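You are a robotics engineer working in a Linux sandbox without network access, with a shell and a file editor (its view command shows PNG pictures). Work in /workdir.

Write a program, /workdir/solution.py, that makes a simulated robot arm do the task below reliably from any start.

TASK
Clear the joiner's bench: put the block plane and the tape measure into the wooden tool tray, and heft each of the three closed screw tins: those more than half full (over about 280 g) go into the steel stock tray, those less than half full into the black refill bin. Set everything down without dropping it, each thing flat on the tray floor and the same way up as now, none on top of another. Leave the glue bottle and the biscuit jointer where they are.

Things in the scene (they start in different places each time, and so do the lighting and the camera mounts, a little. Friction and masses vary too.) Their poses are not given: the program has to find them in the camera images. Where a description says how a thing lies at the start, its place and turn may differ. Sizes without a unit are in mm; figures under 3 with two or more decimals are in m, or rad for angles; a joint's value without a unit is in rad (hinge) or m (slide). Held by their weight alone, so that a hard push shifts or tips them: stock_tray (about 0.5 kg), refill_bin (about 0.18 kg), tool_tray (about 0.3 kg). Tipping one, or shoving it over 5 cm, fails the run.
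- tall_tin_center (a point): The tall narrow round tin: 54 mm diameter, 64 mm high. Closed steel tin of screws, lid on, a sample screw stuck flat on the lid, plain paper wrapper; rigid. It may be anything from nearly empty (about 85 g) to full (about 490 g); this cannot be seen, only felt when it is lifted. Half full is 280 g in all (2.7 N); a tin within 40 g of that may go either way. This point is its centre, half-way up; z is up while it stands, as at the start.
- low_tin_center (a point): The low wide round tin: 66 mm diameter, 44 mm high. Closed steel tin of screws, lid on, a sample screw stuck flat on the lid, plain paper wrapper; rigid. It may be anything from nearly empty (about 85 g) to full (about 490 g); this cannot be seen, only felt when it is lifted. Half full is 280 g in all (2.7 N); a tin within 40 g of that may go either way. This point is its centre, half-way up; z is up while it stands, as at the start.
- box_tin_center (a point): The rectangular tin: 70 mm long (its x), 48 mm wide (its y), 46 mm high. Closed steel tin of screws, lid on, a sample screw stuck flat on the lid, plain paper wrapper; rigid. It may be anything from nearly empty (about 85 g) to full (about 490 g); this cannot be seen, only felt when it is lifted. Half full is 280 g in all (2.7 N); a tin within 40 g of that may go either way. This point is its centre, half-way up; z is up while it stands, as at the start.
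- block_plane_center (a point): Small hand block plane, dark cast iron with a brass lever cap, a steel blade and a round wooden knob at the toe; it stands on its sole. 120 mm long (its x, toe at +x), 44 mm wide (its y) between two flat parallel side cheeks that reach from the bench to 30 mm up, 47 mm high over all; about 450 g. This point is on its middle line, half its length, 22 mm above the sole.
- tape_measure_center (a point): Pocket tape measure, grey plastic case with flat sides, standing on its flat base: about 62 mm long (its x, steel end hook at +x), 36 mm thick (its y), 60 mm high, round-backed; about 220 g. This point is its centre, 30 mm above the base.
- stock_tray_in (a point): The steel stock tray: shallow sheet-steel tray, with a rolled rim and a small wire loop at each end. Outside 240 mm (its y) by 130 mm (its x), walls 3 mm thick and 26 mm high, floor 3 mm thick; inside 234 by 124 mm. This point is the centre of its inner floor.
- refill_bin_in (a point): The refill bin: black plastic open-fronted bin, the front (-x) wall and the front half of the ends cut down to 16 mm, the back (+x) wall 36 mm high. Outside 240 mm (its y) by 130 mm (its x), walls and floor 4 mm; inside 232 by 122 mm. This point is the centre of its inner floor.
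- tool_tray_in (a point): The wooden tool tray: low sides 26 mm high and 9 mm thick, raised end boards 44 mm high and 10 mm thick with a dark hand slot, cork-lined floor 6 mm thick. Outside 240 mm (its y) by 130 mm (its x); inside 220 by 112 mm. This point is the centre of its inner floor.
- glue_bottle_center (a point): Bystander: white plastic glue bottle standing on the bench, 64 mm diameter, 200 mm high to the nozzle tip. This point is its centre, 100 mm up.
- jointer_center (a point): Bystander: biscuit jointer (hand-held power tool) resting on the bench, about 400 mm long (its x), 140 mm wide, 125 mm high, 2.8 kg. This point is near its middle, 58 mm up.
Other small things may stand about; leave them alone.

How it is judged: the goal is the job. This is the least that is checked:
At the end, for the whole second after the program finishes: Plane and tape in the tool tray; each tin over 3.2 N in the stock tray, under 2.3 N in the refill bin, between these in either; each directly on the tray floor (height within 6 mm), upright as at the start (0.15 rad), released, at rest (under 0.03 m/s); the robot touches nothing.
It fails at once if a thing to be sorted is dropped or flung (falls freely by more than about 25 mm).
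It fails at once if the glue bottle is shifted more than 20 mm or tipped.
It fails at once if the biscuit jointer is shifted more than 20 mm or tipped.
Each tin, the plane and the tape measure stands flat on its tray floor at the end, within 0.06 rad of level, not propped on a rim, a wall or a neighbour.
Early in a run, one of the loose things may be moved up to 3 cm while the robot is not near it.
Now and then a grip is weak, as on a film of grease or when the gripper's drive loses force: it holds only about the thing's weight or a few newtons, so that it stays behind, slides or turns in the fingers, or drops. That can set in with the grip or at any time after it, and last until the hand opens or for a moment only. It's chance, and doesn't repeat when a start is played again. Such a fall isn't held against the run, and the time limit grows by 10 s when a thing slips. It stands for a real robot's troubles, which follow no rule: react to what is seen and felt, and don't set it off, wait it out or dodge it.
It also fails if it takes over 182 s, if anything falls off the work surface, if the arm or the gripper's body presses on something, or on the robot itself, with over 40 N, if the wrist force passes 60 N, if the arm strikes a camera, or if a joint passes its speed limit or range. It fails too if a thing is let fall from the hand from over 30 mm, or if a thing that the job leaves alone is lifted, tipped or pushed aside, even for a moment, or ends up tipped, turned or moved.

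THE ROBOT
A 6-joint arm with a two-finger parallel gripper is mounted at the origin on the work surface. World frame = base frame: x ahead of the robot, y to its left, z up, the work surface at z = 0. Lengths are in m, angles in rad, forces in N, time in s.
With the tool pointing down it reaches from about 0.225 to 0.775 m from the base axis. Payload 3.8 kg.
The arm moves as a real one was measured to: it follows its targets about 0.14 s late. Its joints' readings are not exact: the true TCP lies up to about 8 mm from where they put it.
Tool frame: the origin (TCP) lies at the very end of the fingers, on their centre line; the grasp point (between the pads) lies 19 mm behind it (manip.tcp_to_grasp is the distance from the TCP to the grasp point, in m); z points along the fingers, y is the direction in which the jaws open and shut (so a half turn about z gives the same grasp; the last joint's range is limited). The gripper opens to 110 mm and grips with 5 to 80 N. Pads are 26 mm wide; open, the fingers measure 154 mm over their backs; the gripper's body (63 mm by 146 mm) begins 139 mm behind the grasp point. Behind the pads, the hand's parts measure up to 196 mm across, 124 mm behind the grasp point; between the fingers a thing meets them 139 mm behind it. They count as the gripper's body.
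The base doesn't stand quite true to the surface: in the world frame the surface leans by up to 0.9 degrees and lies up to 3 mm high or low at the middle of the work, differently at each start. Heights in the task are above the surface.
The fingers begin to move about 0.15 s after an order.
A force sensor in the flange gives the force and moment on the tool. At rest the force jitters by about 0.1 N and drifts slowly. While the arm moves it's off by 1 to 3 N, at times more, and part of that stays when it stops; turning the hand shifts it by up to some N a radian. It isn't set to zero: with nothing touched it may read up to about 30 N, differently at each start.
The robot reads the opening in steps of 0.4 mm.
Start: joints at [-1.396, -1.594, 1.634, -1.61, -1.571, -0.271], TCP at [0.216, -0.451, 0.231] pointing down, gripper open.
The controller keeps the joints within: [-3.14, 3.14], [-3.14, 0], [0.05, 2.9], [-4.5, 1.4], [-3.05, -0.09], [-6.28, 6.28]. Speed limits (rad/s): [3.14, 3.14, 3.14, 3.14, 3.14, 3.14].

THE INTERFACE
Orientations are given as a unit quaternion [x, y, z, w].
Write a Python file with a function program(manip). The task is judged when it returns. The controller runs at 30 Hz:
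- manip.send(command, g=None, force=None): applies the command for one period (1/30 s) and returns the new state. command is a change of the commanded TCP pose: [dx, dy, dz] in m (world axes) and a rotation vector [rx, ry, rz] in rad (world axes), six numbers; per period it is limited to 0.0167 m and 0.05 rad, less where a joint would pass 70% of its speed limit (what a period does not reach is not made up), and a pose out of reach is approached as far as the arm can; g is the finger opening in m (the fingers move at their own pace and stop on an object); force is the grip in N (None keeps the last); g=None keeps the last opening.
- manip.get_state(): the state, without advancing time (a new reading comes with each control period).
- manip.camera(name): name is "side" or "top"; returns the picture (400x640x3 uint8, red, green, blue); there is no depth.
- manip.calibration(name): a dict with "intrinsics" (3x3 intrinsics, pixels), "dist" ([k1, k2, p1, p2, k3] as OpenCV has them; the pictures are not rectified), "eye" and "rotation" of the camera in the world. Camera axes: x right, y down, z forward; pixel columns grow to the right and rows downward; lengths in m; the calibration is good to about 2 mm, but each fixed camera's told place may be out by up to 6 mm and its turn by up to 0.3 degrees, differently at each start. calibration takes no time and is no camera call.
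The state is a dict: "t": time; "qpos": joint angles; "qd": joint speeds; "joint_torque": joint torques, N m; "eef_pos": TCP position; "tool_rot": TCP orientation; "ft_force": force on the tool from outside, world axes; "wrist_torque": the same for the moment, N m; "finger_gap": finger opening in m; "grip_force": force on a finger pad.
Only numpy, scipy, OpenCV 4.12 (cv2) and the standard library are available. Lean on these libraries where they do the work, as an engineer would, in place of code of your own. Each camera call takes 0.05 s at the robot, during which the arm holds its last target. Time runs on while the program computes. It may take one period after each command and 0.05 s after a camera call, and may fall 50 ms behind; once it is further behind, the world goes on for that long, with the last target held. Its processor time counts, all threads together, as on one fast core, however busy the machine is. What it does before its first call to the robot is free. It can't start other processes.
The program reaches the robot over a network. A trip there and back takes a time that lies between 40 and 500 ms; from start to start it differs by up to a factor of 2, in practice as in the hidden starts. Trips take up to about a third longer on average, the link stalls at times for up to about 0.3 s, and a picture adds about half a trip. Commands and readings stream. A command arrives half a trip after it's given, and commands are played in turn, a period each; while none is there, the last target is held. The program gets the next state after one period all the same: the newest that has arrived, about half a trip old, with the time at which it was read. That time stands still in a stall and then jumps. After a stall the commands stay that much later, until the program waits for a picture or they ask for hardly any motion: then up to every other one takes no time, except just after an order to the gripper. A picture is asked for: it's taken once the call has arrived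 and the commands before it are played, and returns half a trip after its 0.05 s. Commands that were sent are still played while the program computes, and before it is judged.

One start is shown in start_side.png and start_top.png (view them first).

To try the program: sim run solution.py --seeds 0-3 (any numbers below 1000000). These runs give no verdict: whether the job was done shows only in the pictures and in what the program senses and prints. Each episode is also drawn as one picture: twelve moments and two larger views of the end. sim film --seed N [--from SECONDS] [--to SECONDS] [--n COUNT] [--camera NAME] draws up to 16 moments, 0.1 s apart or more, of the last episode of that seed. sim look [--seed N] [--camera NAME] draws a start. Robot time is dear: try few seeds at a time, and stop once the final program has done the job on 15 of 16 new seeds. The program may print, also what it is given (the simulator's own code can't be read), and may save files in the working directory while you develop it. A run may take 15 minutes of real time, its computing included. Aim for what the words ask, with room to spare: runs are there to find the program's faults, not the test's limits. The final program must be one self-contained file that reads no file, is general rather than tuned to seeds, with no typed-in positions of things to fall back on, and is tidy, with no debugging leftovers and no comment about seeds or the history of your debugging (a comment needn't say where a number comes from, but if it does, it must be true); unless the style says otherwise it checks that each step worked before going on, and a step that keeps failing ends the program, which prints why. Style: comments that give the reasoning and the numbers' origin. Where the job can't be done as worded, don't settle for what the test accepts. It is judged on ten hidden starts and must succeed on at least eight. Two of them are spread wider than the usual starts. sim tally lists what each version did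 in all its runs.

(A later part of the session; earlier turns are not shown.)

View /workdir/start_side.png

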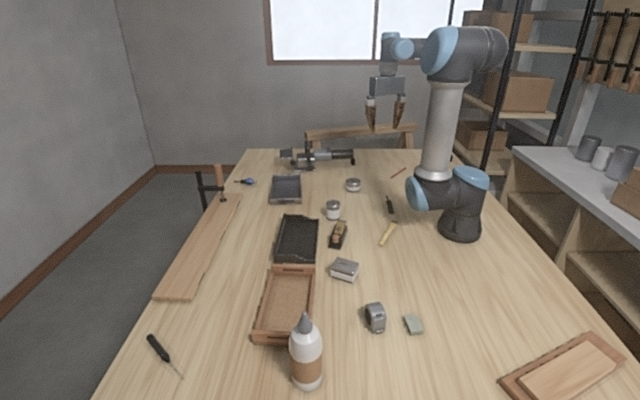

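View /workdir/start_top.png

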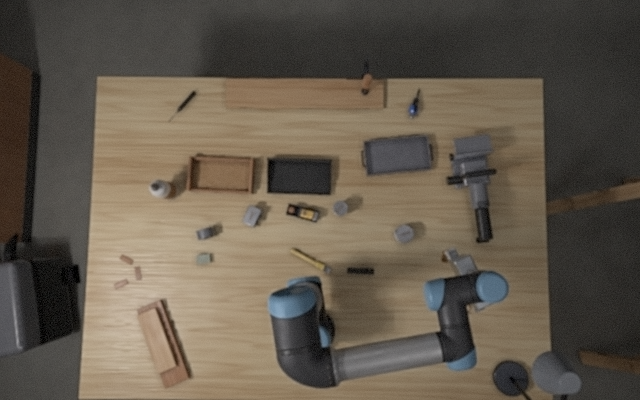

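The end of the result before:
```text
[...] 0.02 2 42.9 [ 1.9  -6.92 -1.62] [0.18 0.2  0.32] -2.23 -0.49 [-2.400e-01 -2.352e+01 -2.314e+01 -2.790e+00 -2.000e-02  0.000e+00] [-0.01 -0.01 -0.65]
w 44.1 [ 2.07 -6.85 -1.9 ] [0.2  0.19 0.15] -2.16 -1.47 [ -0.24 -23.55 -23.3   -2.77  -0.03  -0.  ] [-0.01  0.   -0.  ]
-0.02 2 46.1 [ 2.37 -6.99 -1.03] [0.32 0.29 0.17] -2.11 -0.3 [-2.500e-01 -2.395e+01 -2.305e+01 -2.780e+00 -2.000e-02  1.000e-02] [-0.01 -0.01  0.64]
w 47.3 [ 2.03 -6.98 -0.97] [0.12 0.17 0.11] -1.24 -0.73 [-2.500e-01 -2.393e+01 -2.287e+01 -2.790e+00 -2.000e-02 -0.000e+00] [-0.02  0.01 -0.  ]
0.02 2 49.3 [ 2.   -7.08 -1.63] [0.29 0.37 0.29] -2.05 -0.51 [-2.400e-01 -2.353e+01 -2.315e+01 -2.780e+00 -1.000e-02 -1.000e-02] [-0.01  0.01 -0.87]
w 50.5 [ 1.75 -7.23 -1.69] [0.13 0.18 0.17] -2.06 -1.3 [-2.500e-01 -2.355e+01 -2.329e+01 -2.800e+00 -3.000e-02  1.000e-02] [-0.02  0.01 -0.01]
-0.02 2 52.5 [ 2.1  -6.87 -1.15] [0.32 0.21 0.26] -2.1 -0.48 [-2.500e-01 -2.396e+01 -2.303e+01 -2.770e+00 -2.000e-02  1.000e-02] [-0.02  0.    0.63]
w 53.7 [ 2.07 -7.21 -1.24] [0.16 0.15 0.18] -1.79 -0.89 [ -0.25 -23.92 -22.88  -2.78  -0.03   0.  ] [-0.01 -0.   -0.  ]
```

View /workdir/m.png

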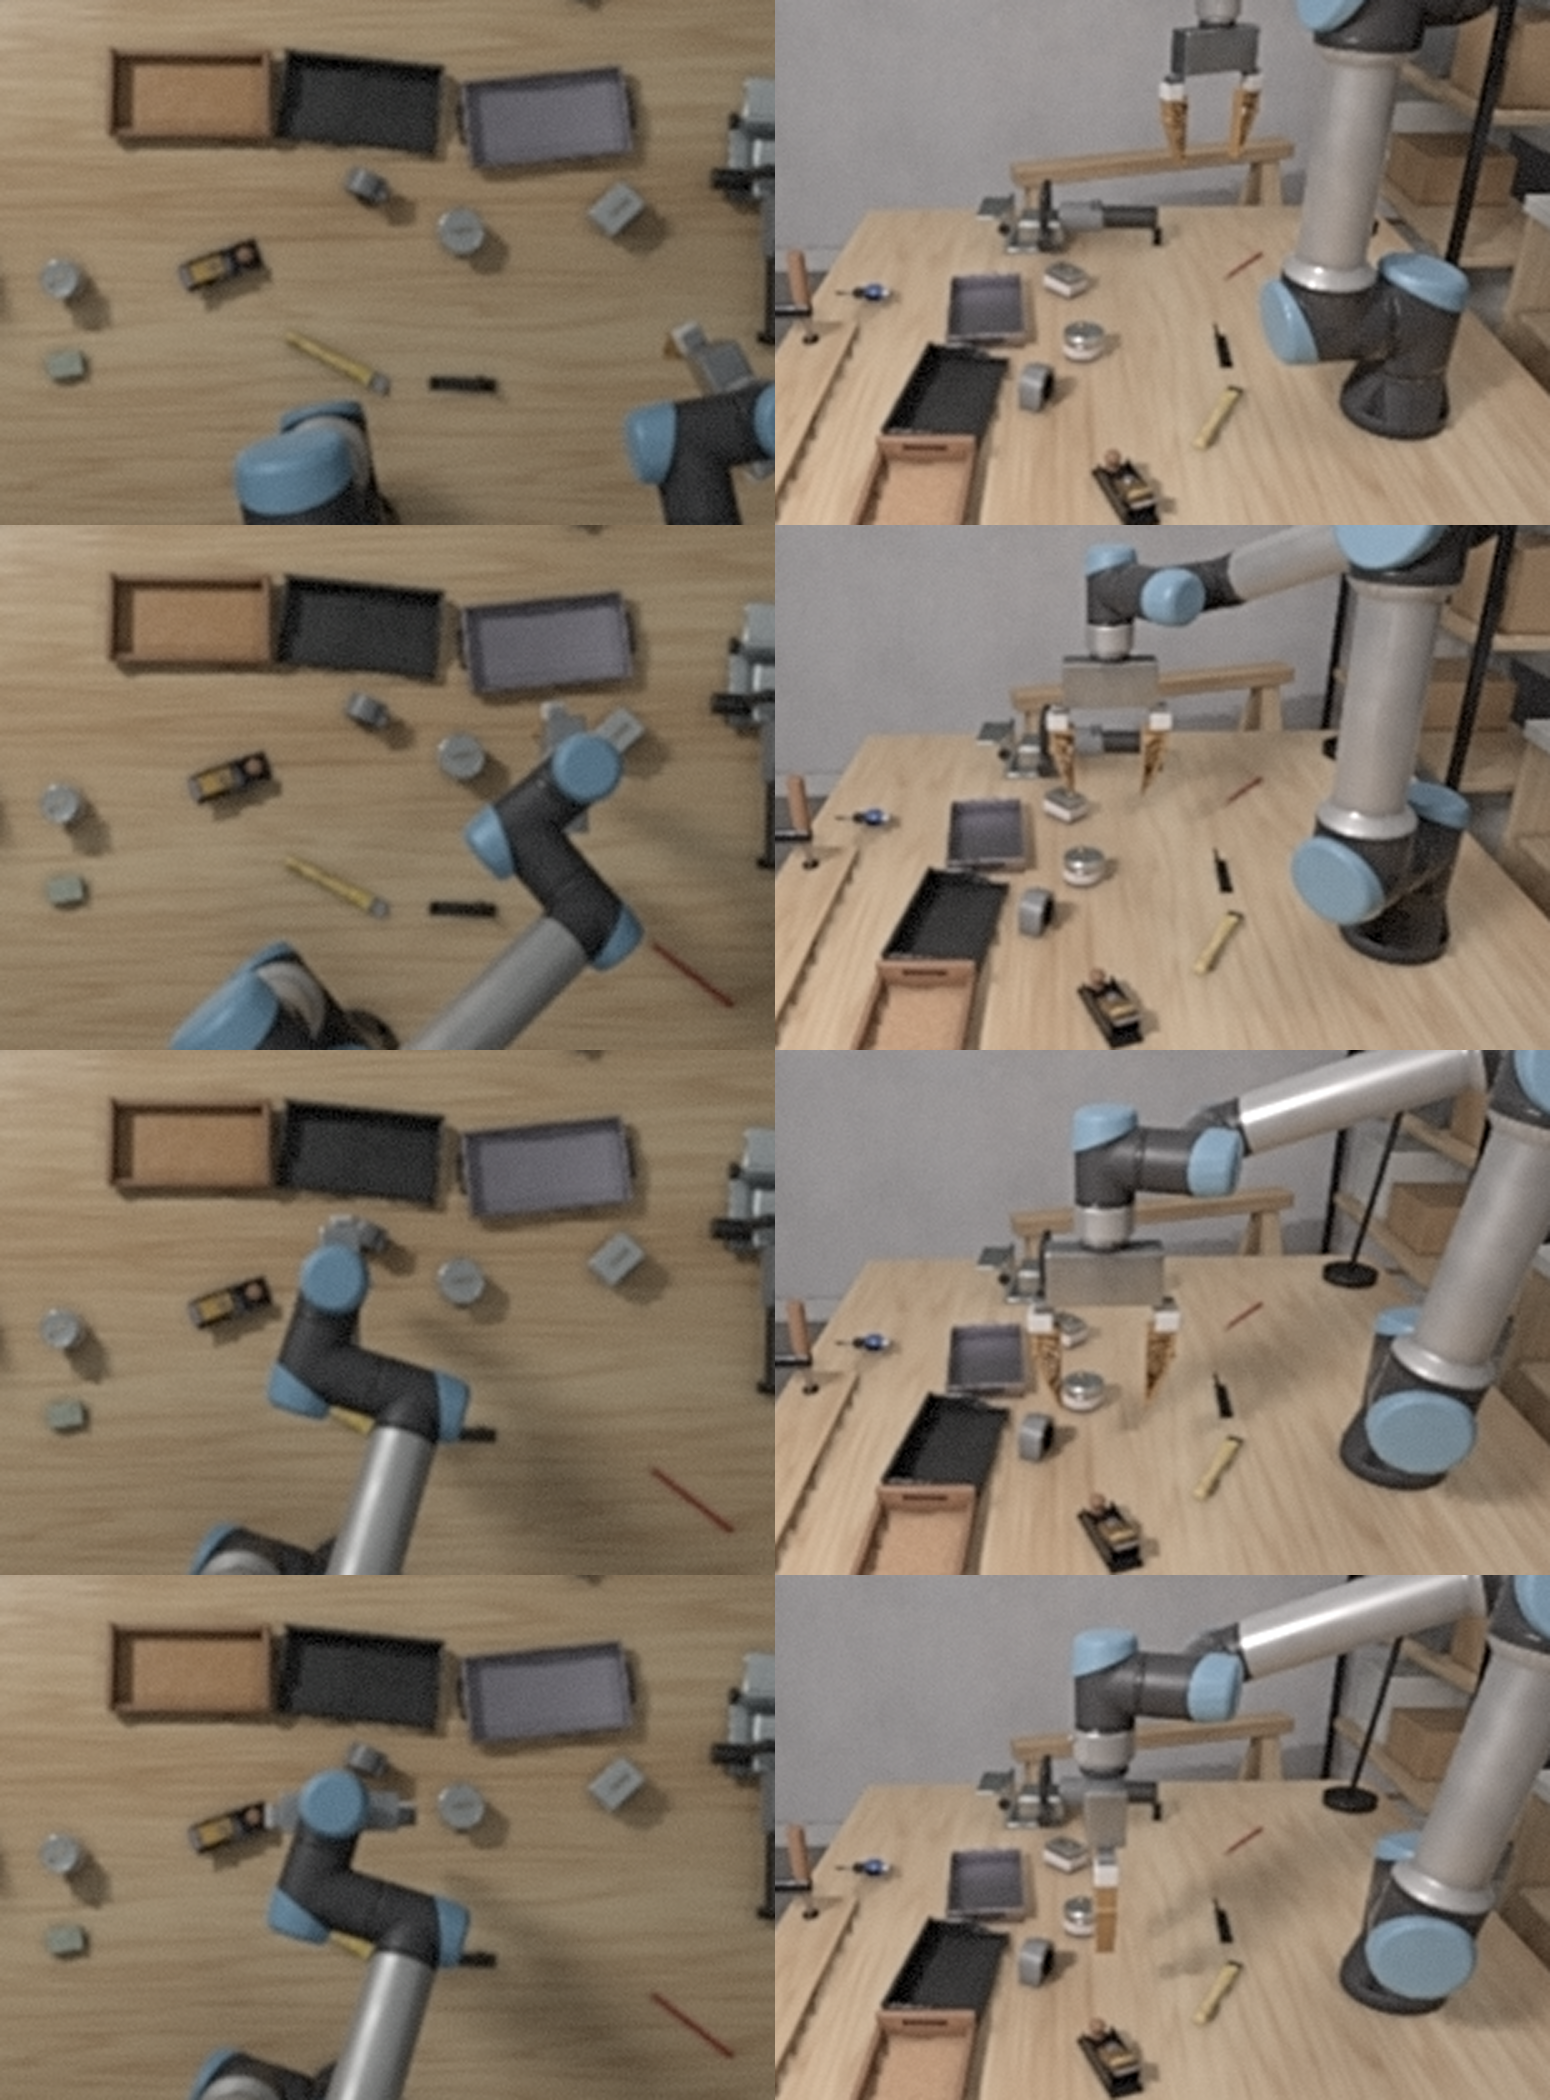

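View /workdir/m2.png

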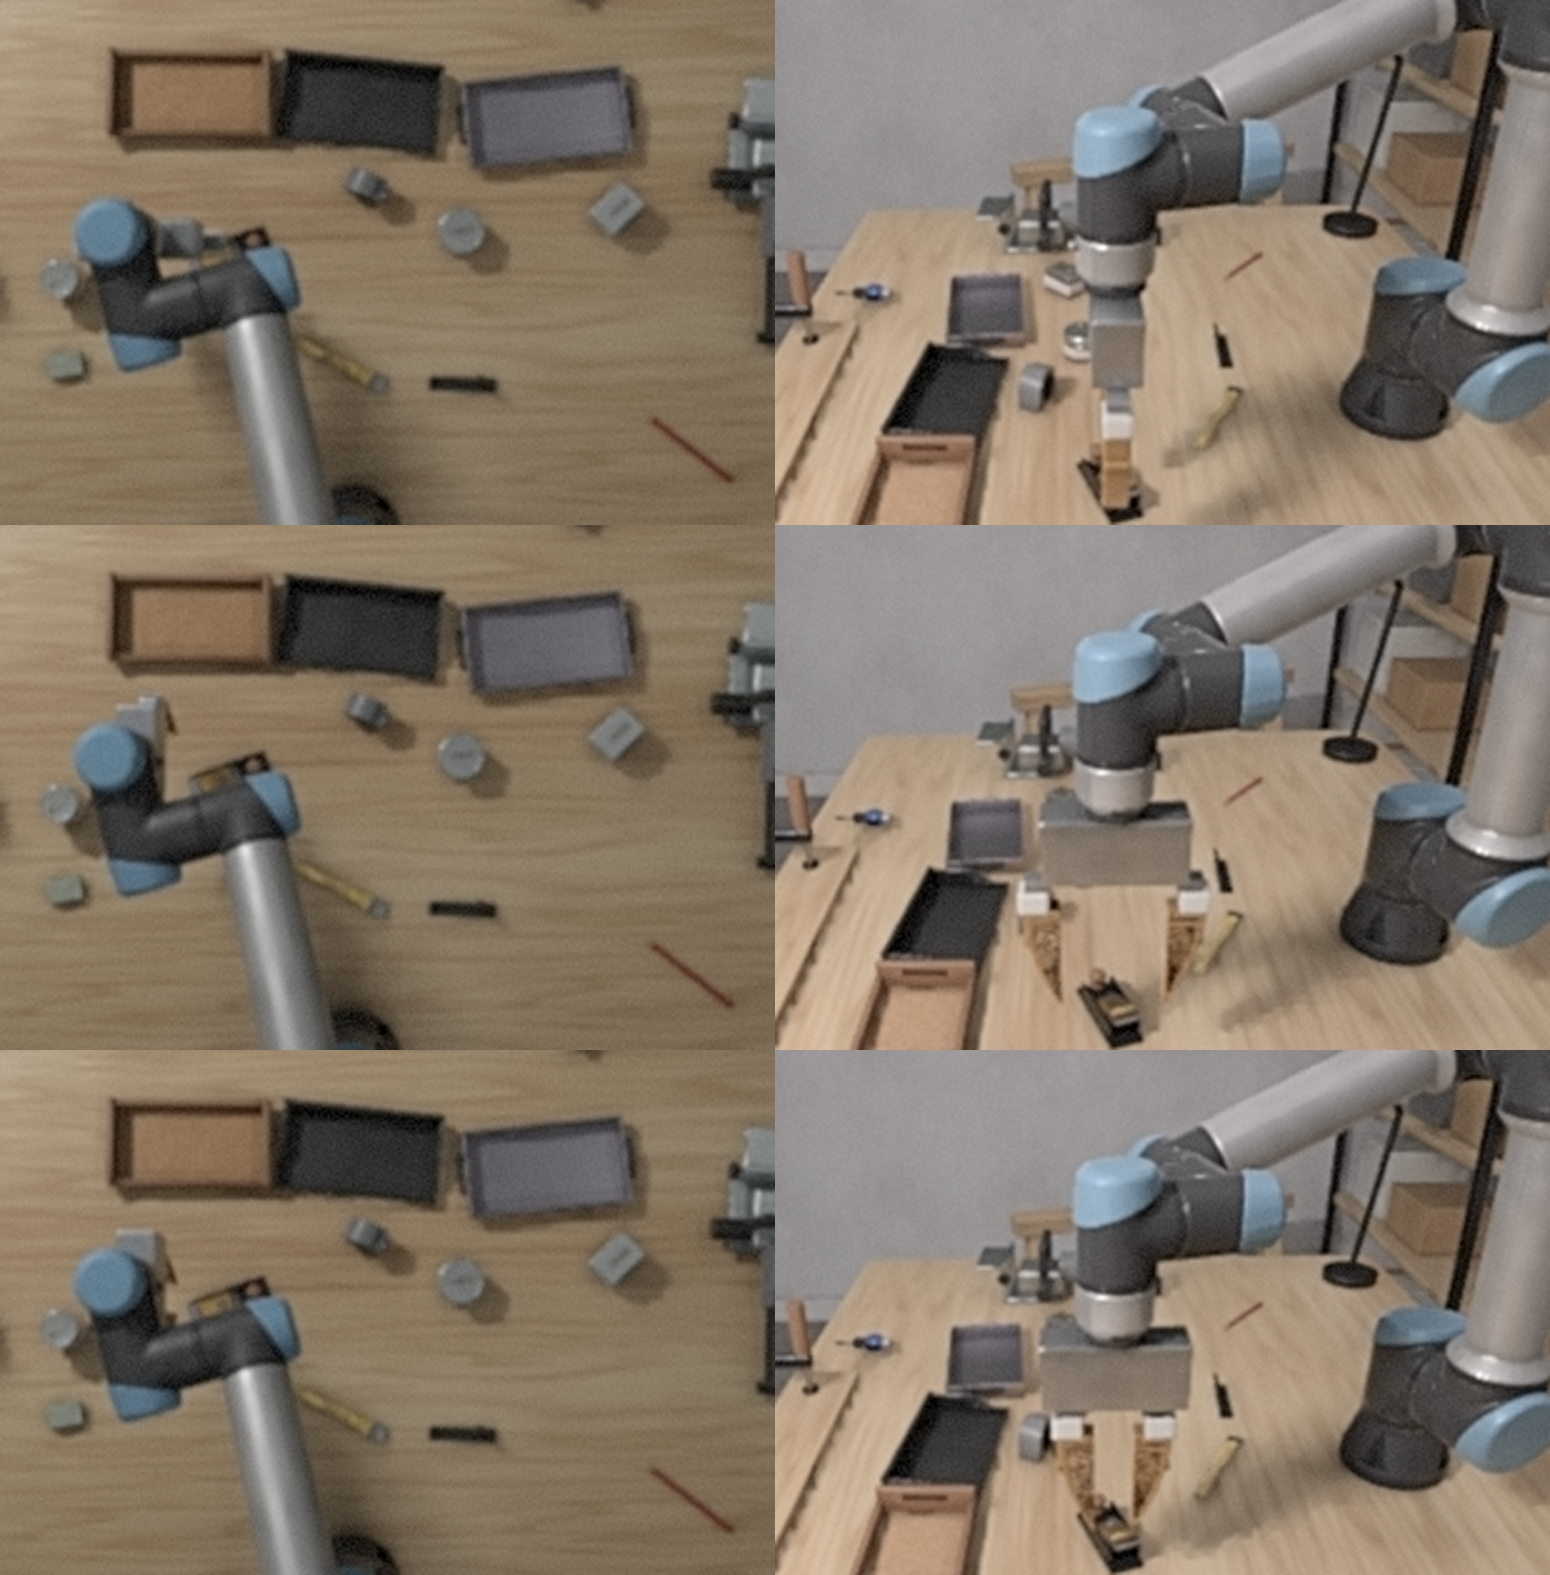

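```bash
cd /workdir; cat > v0.py <<'E'
import numpy as np,cv2,pickle
from scipy.spatial.transform import Rotation as Rot
class Cam:
    def __init__(s,c):
        s.K=c['intrinsics'];s.d=c['dist'];s.eye=c['eye'];s.R=Rot.from_quat(c['rotation']).as_matrix()
    def px(s,P):
        q=(P-s.eye)@s.R; u=q[...,:2]/q[...,2:]; r=(u*u).sum(-1,keepdims=True)
        return u*(1+s.d[0]*r)*s.K[0,0]+s.K[:2,2]
def feats(img,cam):
    f=cv2.GaussianBlur(img.astype(np.float32),(0,0),.6)+4
    L=np.log(f); F=np.dstack([L.mean(2),L[...,0]-L[...,2],L[...,1]-(L[...,0]+L[...,2])/2])
    m=np.zeros(img.shape[:2],np.uint8)
    cv2.fillPoly(m,[cam.px(np.array([[.18,-.7,0],[.82,-.7,0],[.82,.65,0],[.18,.65,0]])).astype(np.int32)],1)
    m=m>0; w=m&(np.abs(F-np.median(F[m],0))<[.5,.15,.06]).all(2)
    for i in range(3):
        a=cv2.resize(np.dstack([F*w[...,None],w]).astype(np.float32),None,fx=1/8,fy=1/8,interpolation=cv2.INTER_AREA)
        a=cv2.GaussianBlur(a,(0,0),2.5)+.02*cv2.GaussianBlur(a,(0,0),10)+1e-9
        B=cv2.resize(a[...,:3]/a[...,3:],(640,400)); D=F-B
        w=m&(np.abs(D)<[.15,.08,.04]).all(2)
    return D,B
if __name__=='__main__':
  for c,sl in(('top',np.s_[120:290,120:520]),('side',np.s_[130:400,200:440])):
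    o=[]
    for s in range(12):
        d=pickle.load(open(f'data/s{s}.pkl','rb')); im=np.mean(d[c],0)
        D,B=feats(im,Cam(d['cal'][c])); print(B[200,320].round(2),end='')
        o.append(np.hstack([im[sl][...,::-1]]+[np.dstack([np.clip(x[sl],0,255)]*3) for x in (128-D[...,1]*250,128+D[...,2]*700)+((180+D[...,0]*130,) if c=='top' else ())]))
    cv2.imwrite(f'm_{c}.png',np.vstack(o) if c=='top' else np.hstack([np.vstack(o[:6]),np.vstack(o[6:])]))
E
python3 v0.py
```

View /workdir/m_top.png

View /workdir/m_side.png

```text
[4.89 0.35 0.05][4.86 0.36 0.08][4.84 0.35 0.05][4.84 0.36 0.05][4.84 0.38 0.07][4.77 0.38 0.04][4.85 0.36 0.03][4.83 0.4  0.02][4.83 0.35 0.06][4.8  0.39 0.07][4.82 0.36 0.04][4.84 0.37 0.06][5.06 0.28 0.02][5.16 0.27 0.04][5.1  0.3  0.03][5.04 0.28 0.03][4.97 0.31 0.04][5.05 0.3  0.01][4.95 0.32 0.01][5.02 0.31 0.01][4.98 0.29 0.02][5.09 0.29 0.04][5.   0.28 0.02][5.01 0.3  0.02]
[ WARN:0@0.890] global loadsave.cpp:1063 imwrite_ Unsupported depth image for selected encoder is fallbacked to CV_8U.
```

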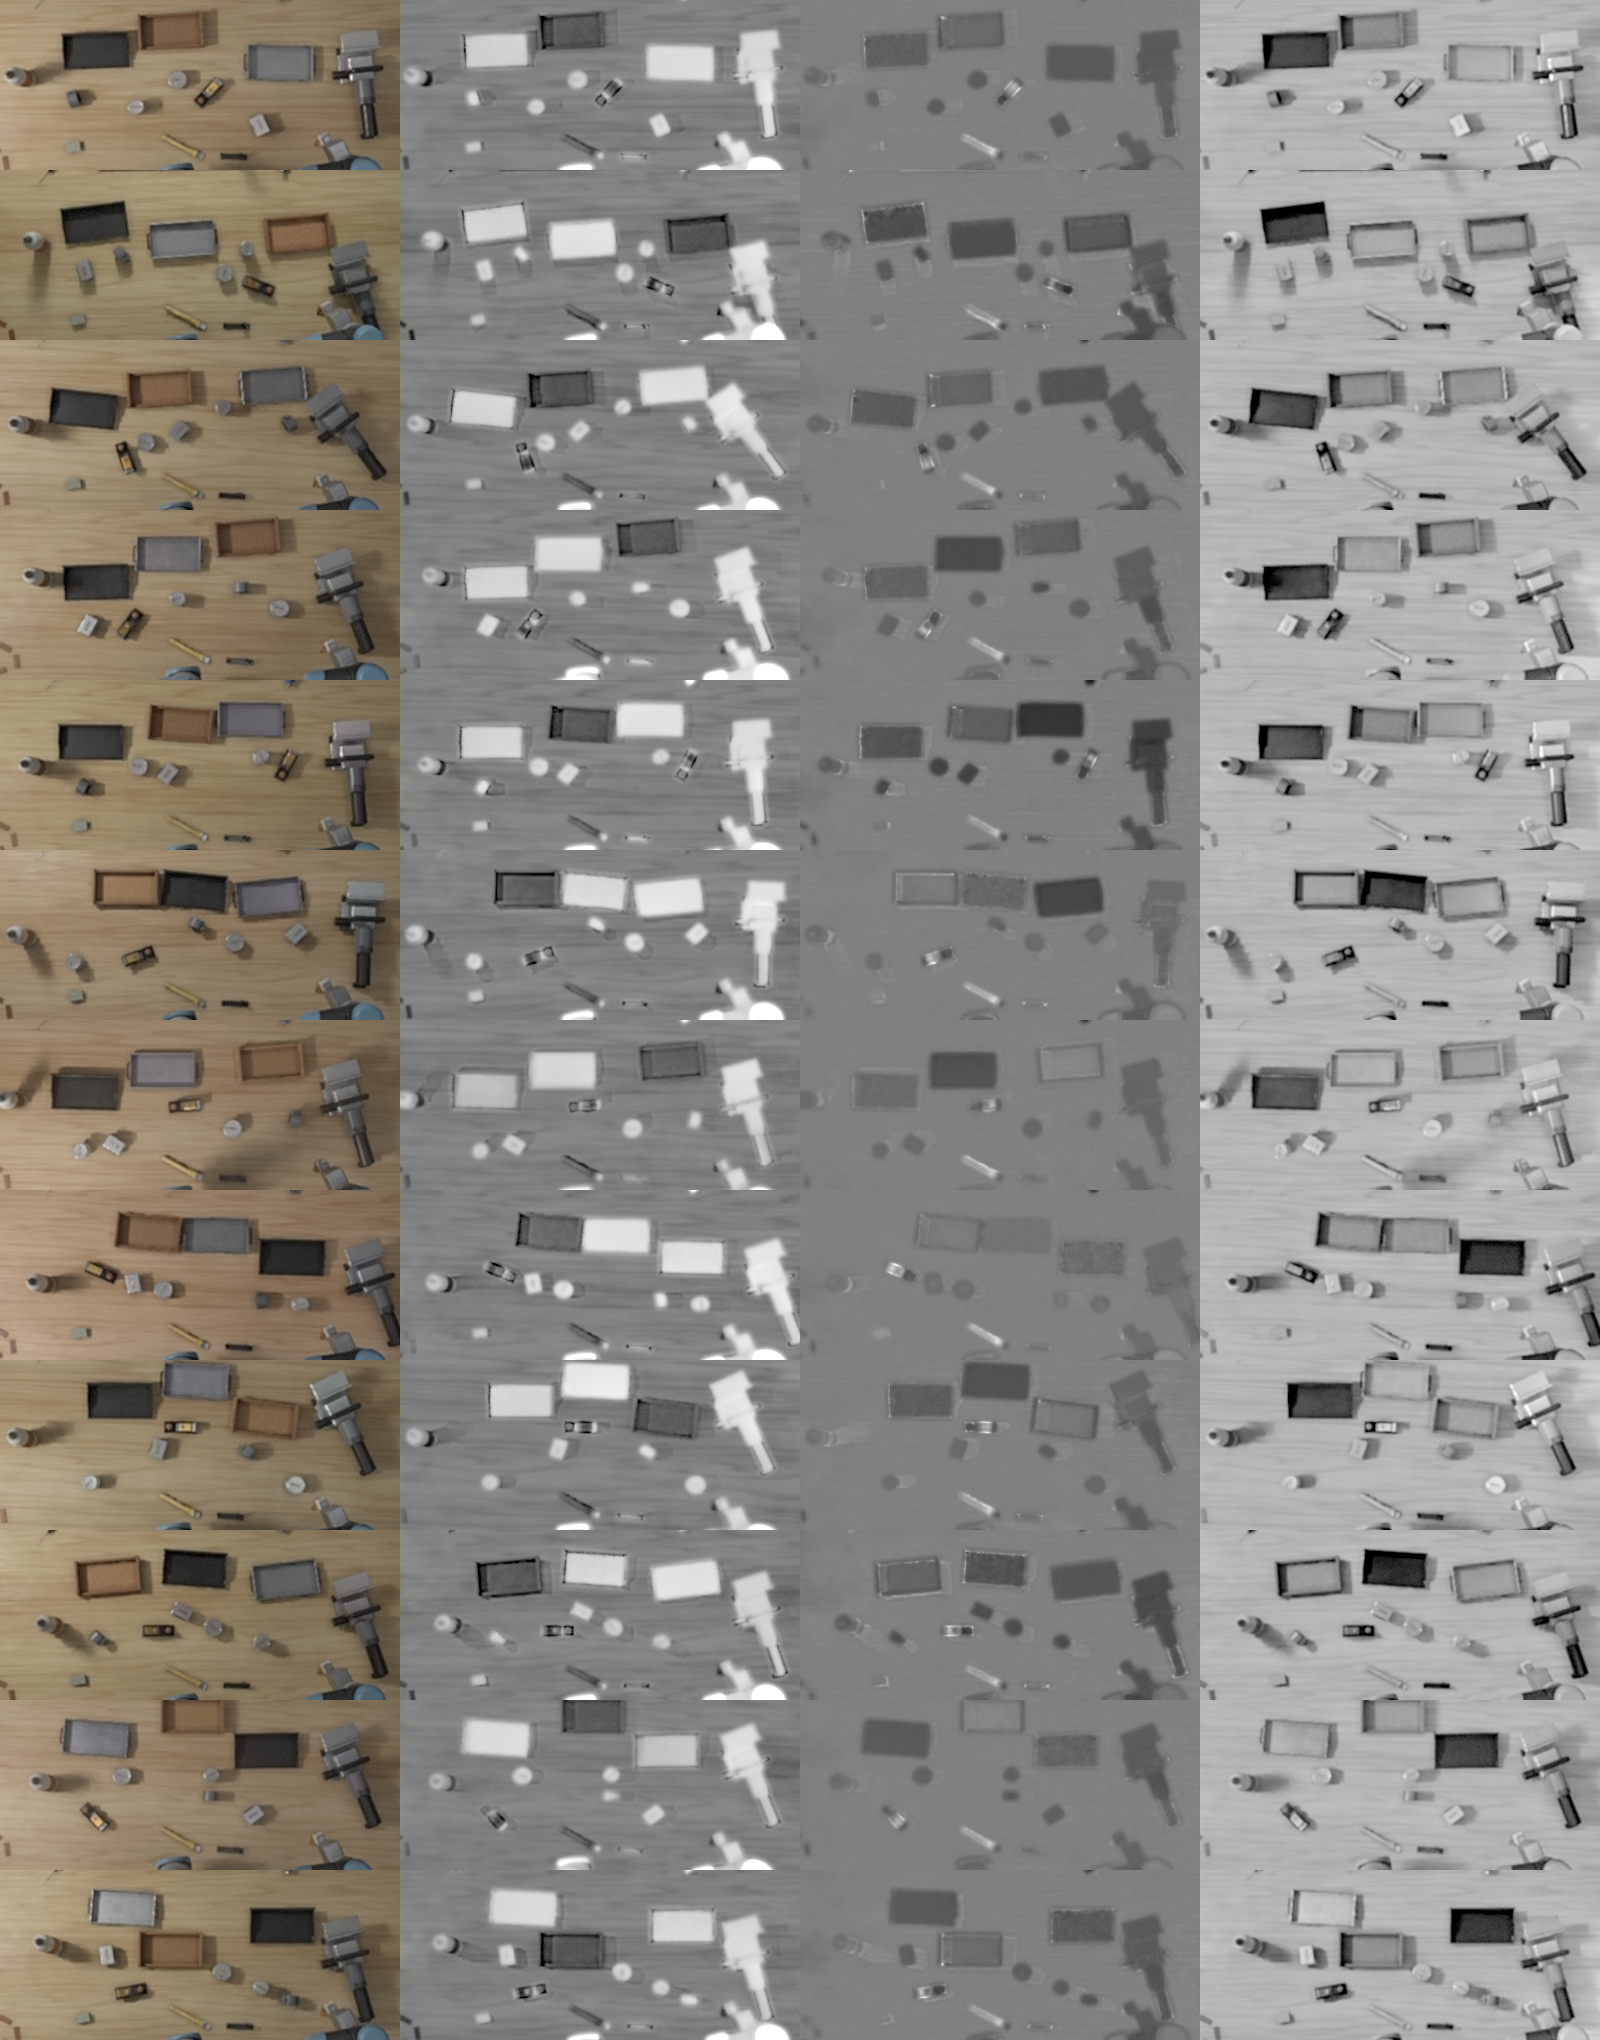

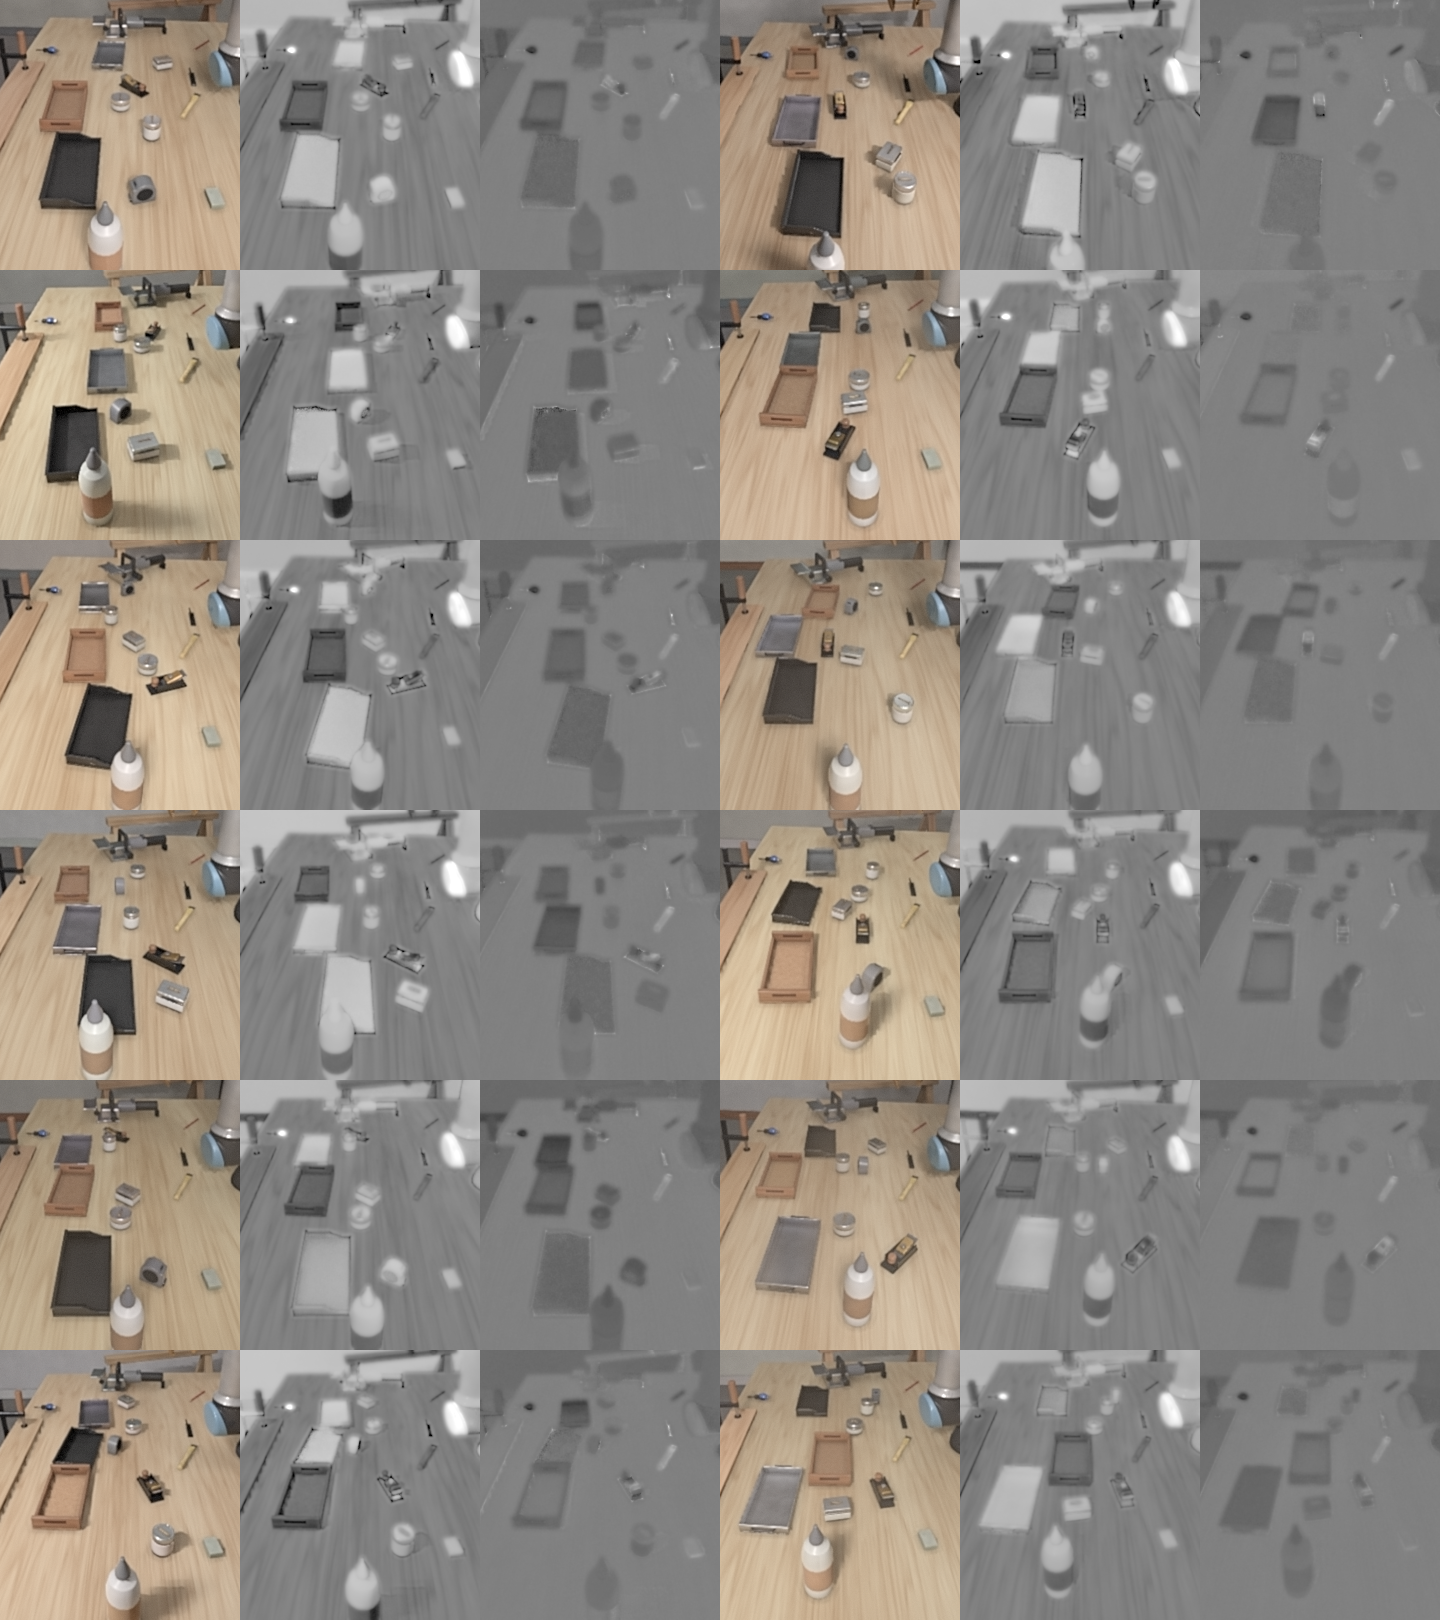

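```bash
cd /workdir; python3 - <<E
import pickle,cv2,numpy as np
def crop(s,u,v,r=22):
    d=pickle.load(open(f'data/s{s}.pkl','rb')); im=np.mean(d['side'],0).astype(np.uint8)
    return cv2.resize(im[v-r:v+r,u-r:u+r,::-1],(352,352),interpolation=cv2.INTER_CUBIC)
a=[crop(0,342,320),crop(1,321,271),crop(4,354,322),crop(9,352,296)]
b=[crop(2,366,272,26),crop(3,364,279,26),crop(7,319,299,26),crop(10,380,304,26)]
log,pics,cal=pickle.load(open('data/ex1.pkl','rb'))
c=cv2.resize(pics[5][1][100:276,300:388,::-1],None,fx=6,fy=6,interpolation=cv2.INTER_CUBIC)
e=np.vstack([cv2.resize(pics[i][0][v-22:v+22,u-22:u+22,::-1],(352,352),interpolation=cv2.INTER_CUBIC) for i,u,v in((1,404,217),(2,303,212),(4,216,213))])
f=[crop(0,352,258),crop(1,343,307),crop(5,363,320),crop(3,372,317)]
cv2.imwrite('m.png',np.hstack([np.vstack([np.hstack(a),np.hstack(b),np.hstack(f)]),c,e]))
E
```

View /workdir/m.png

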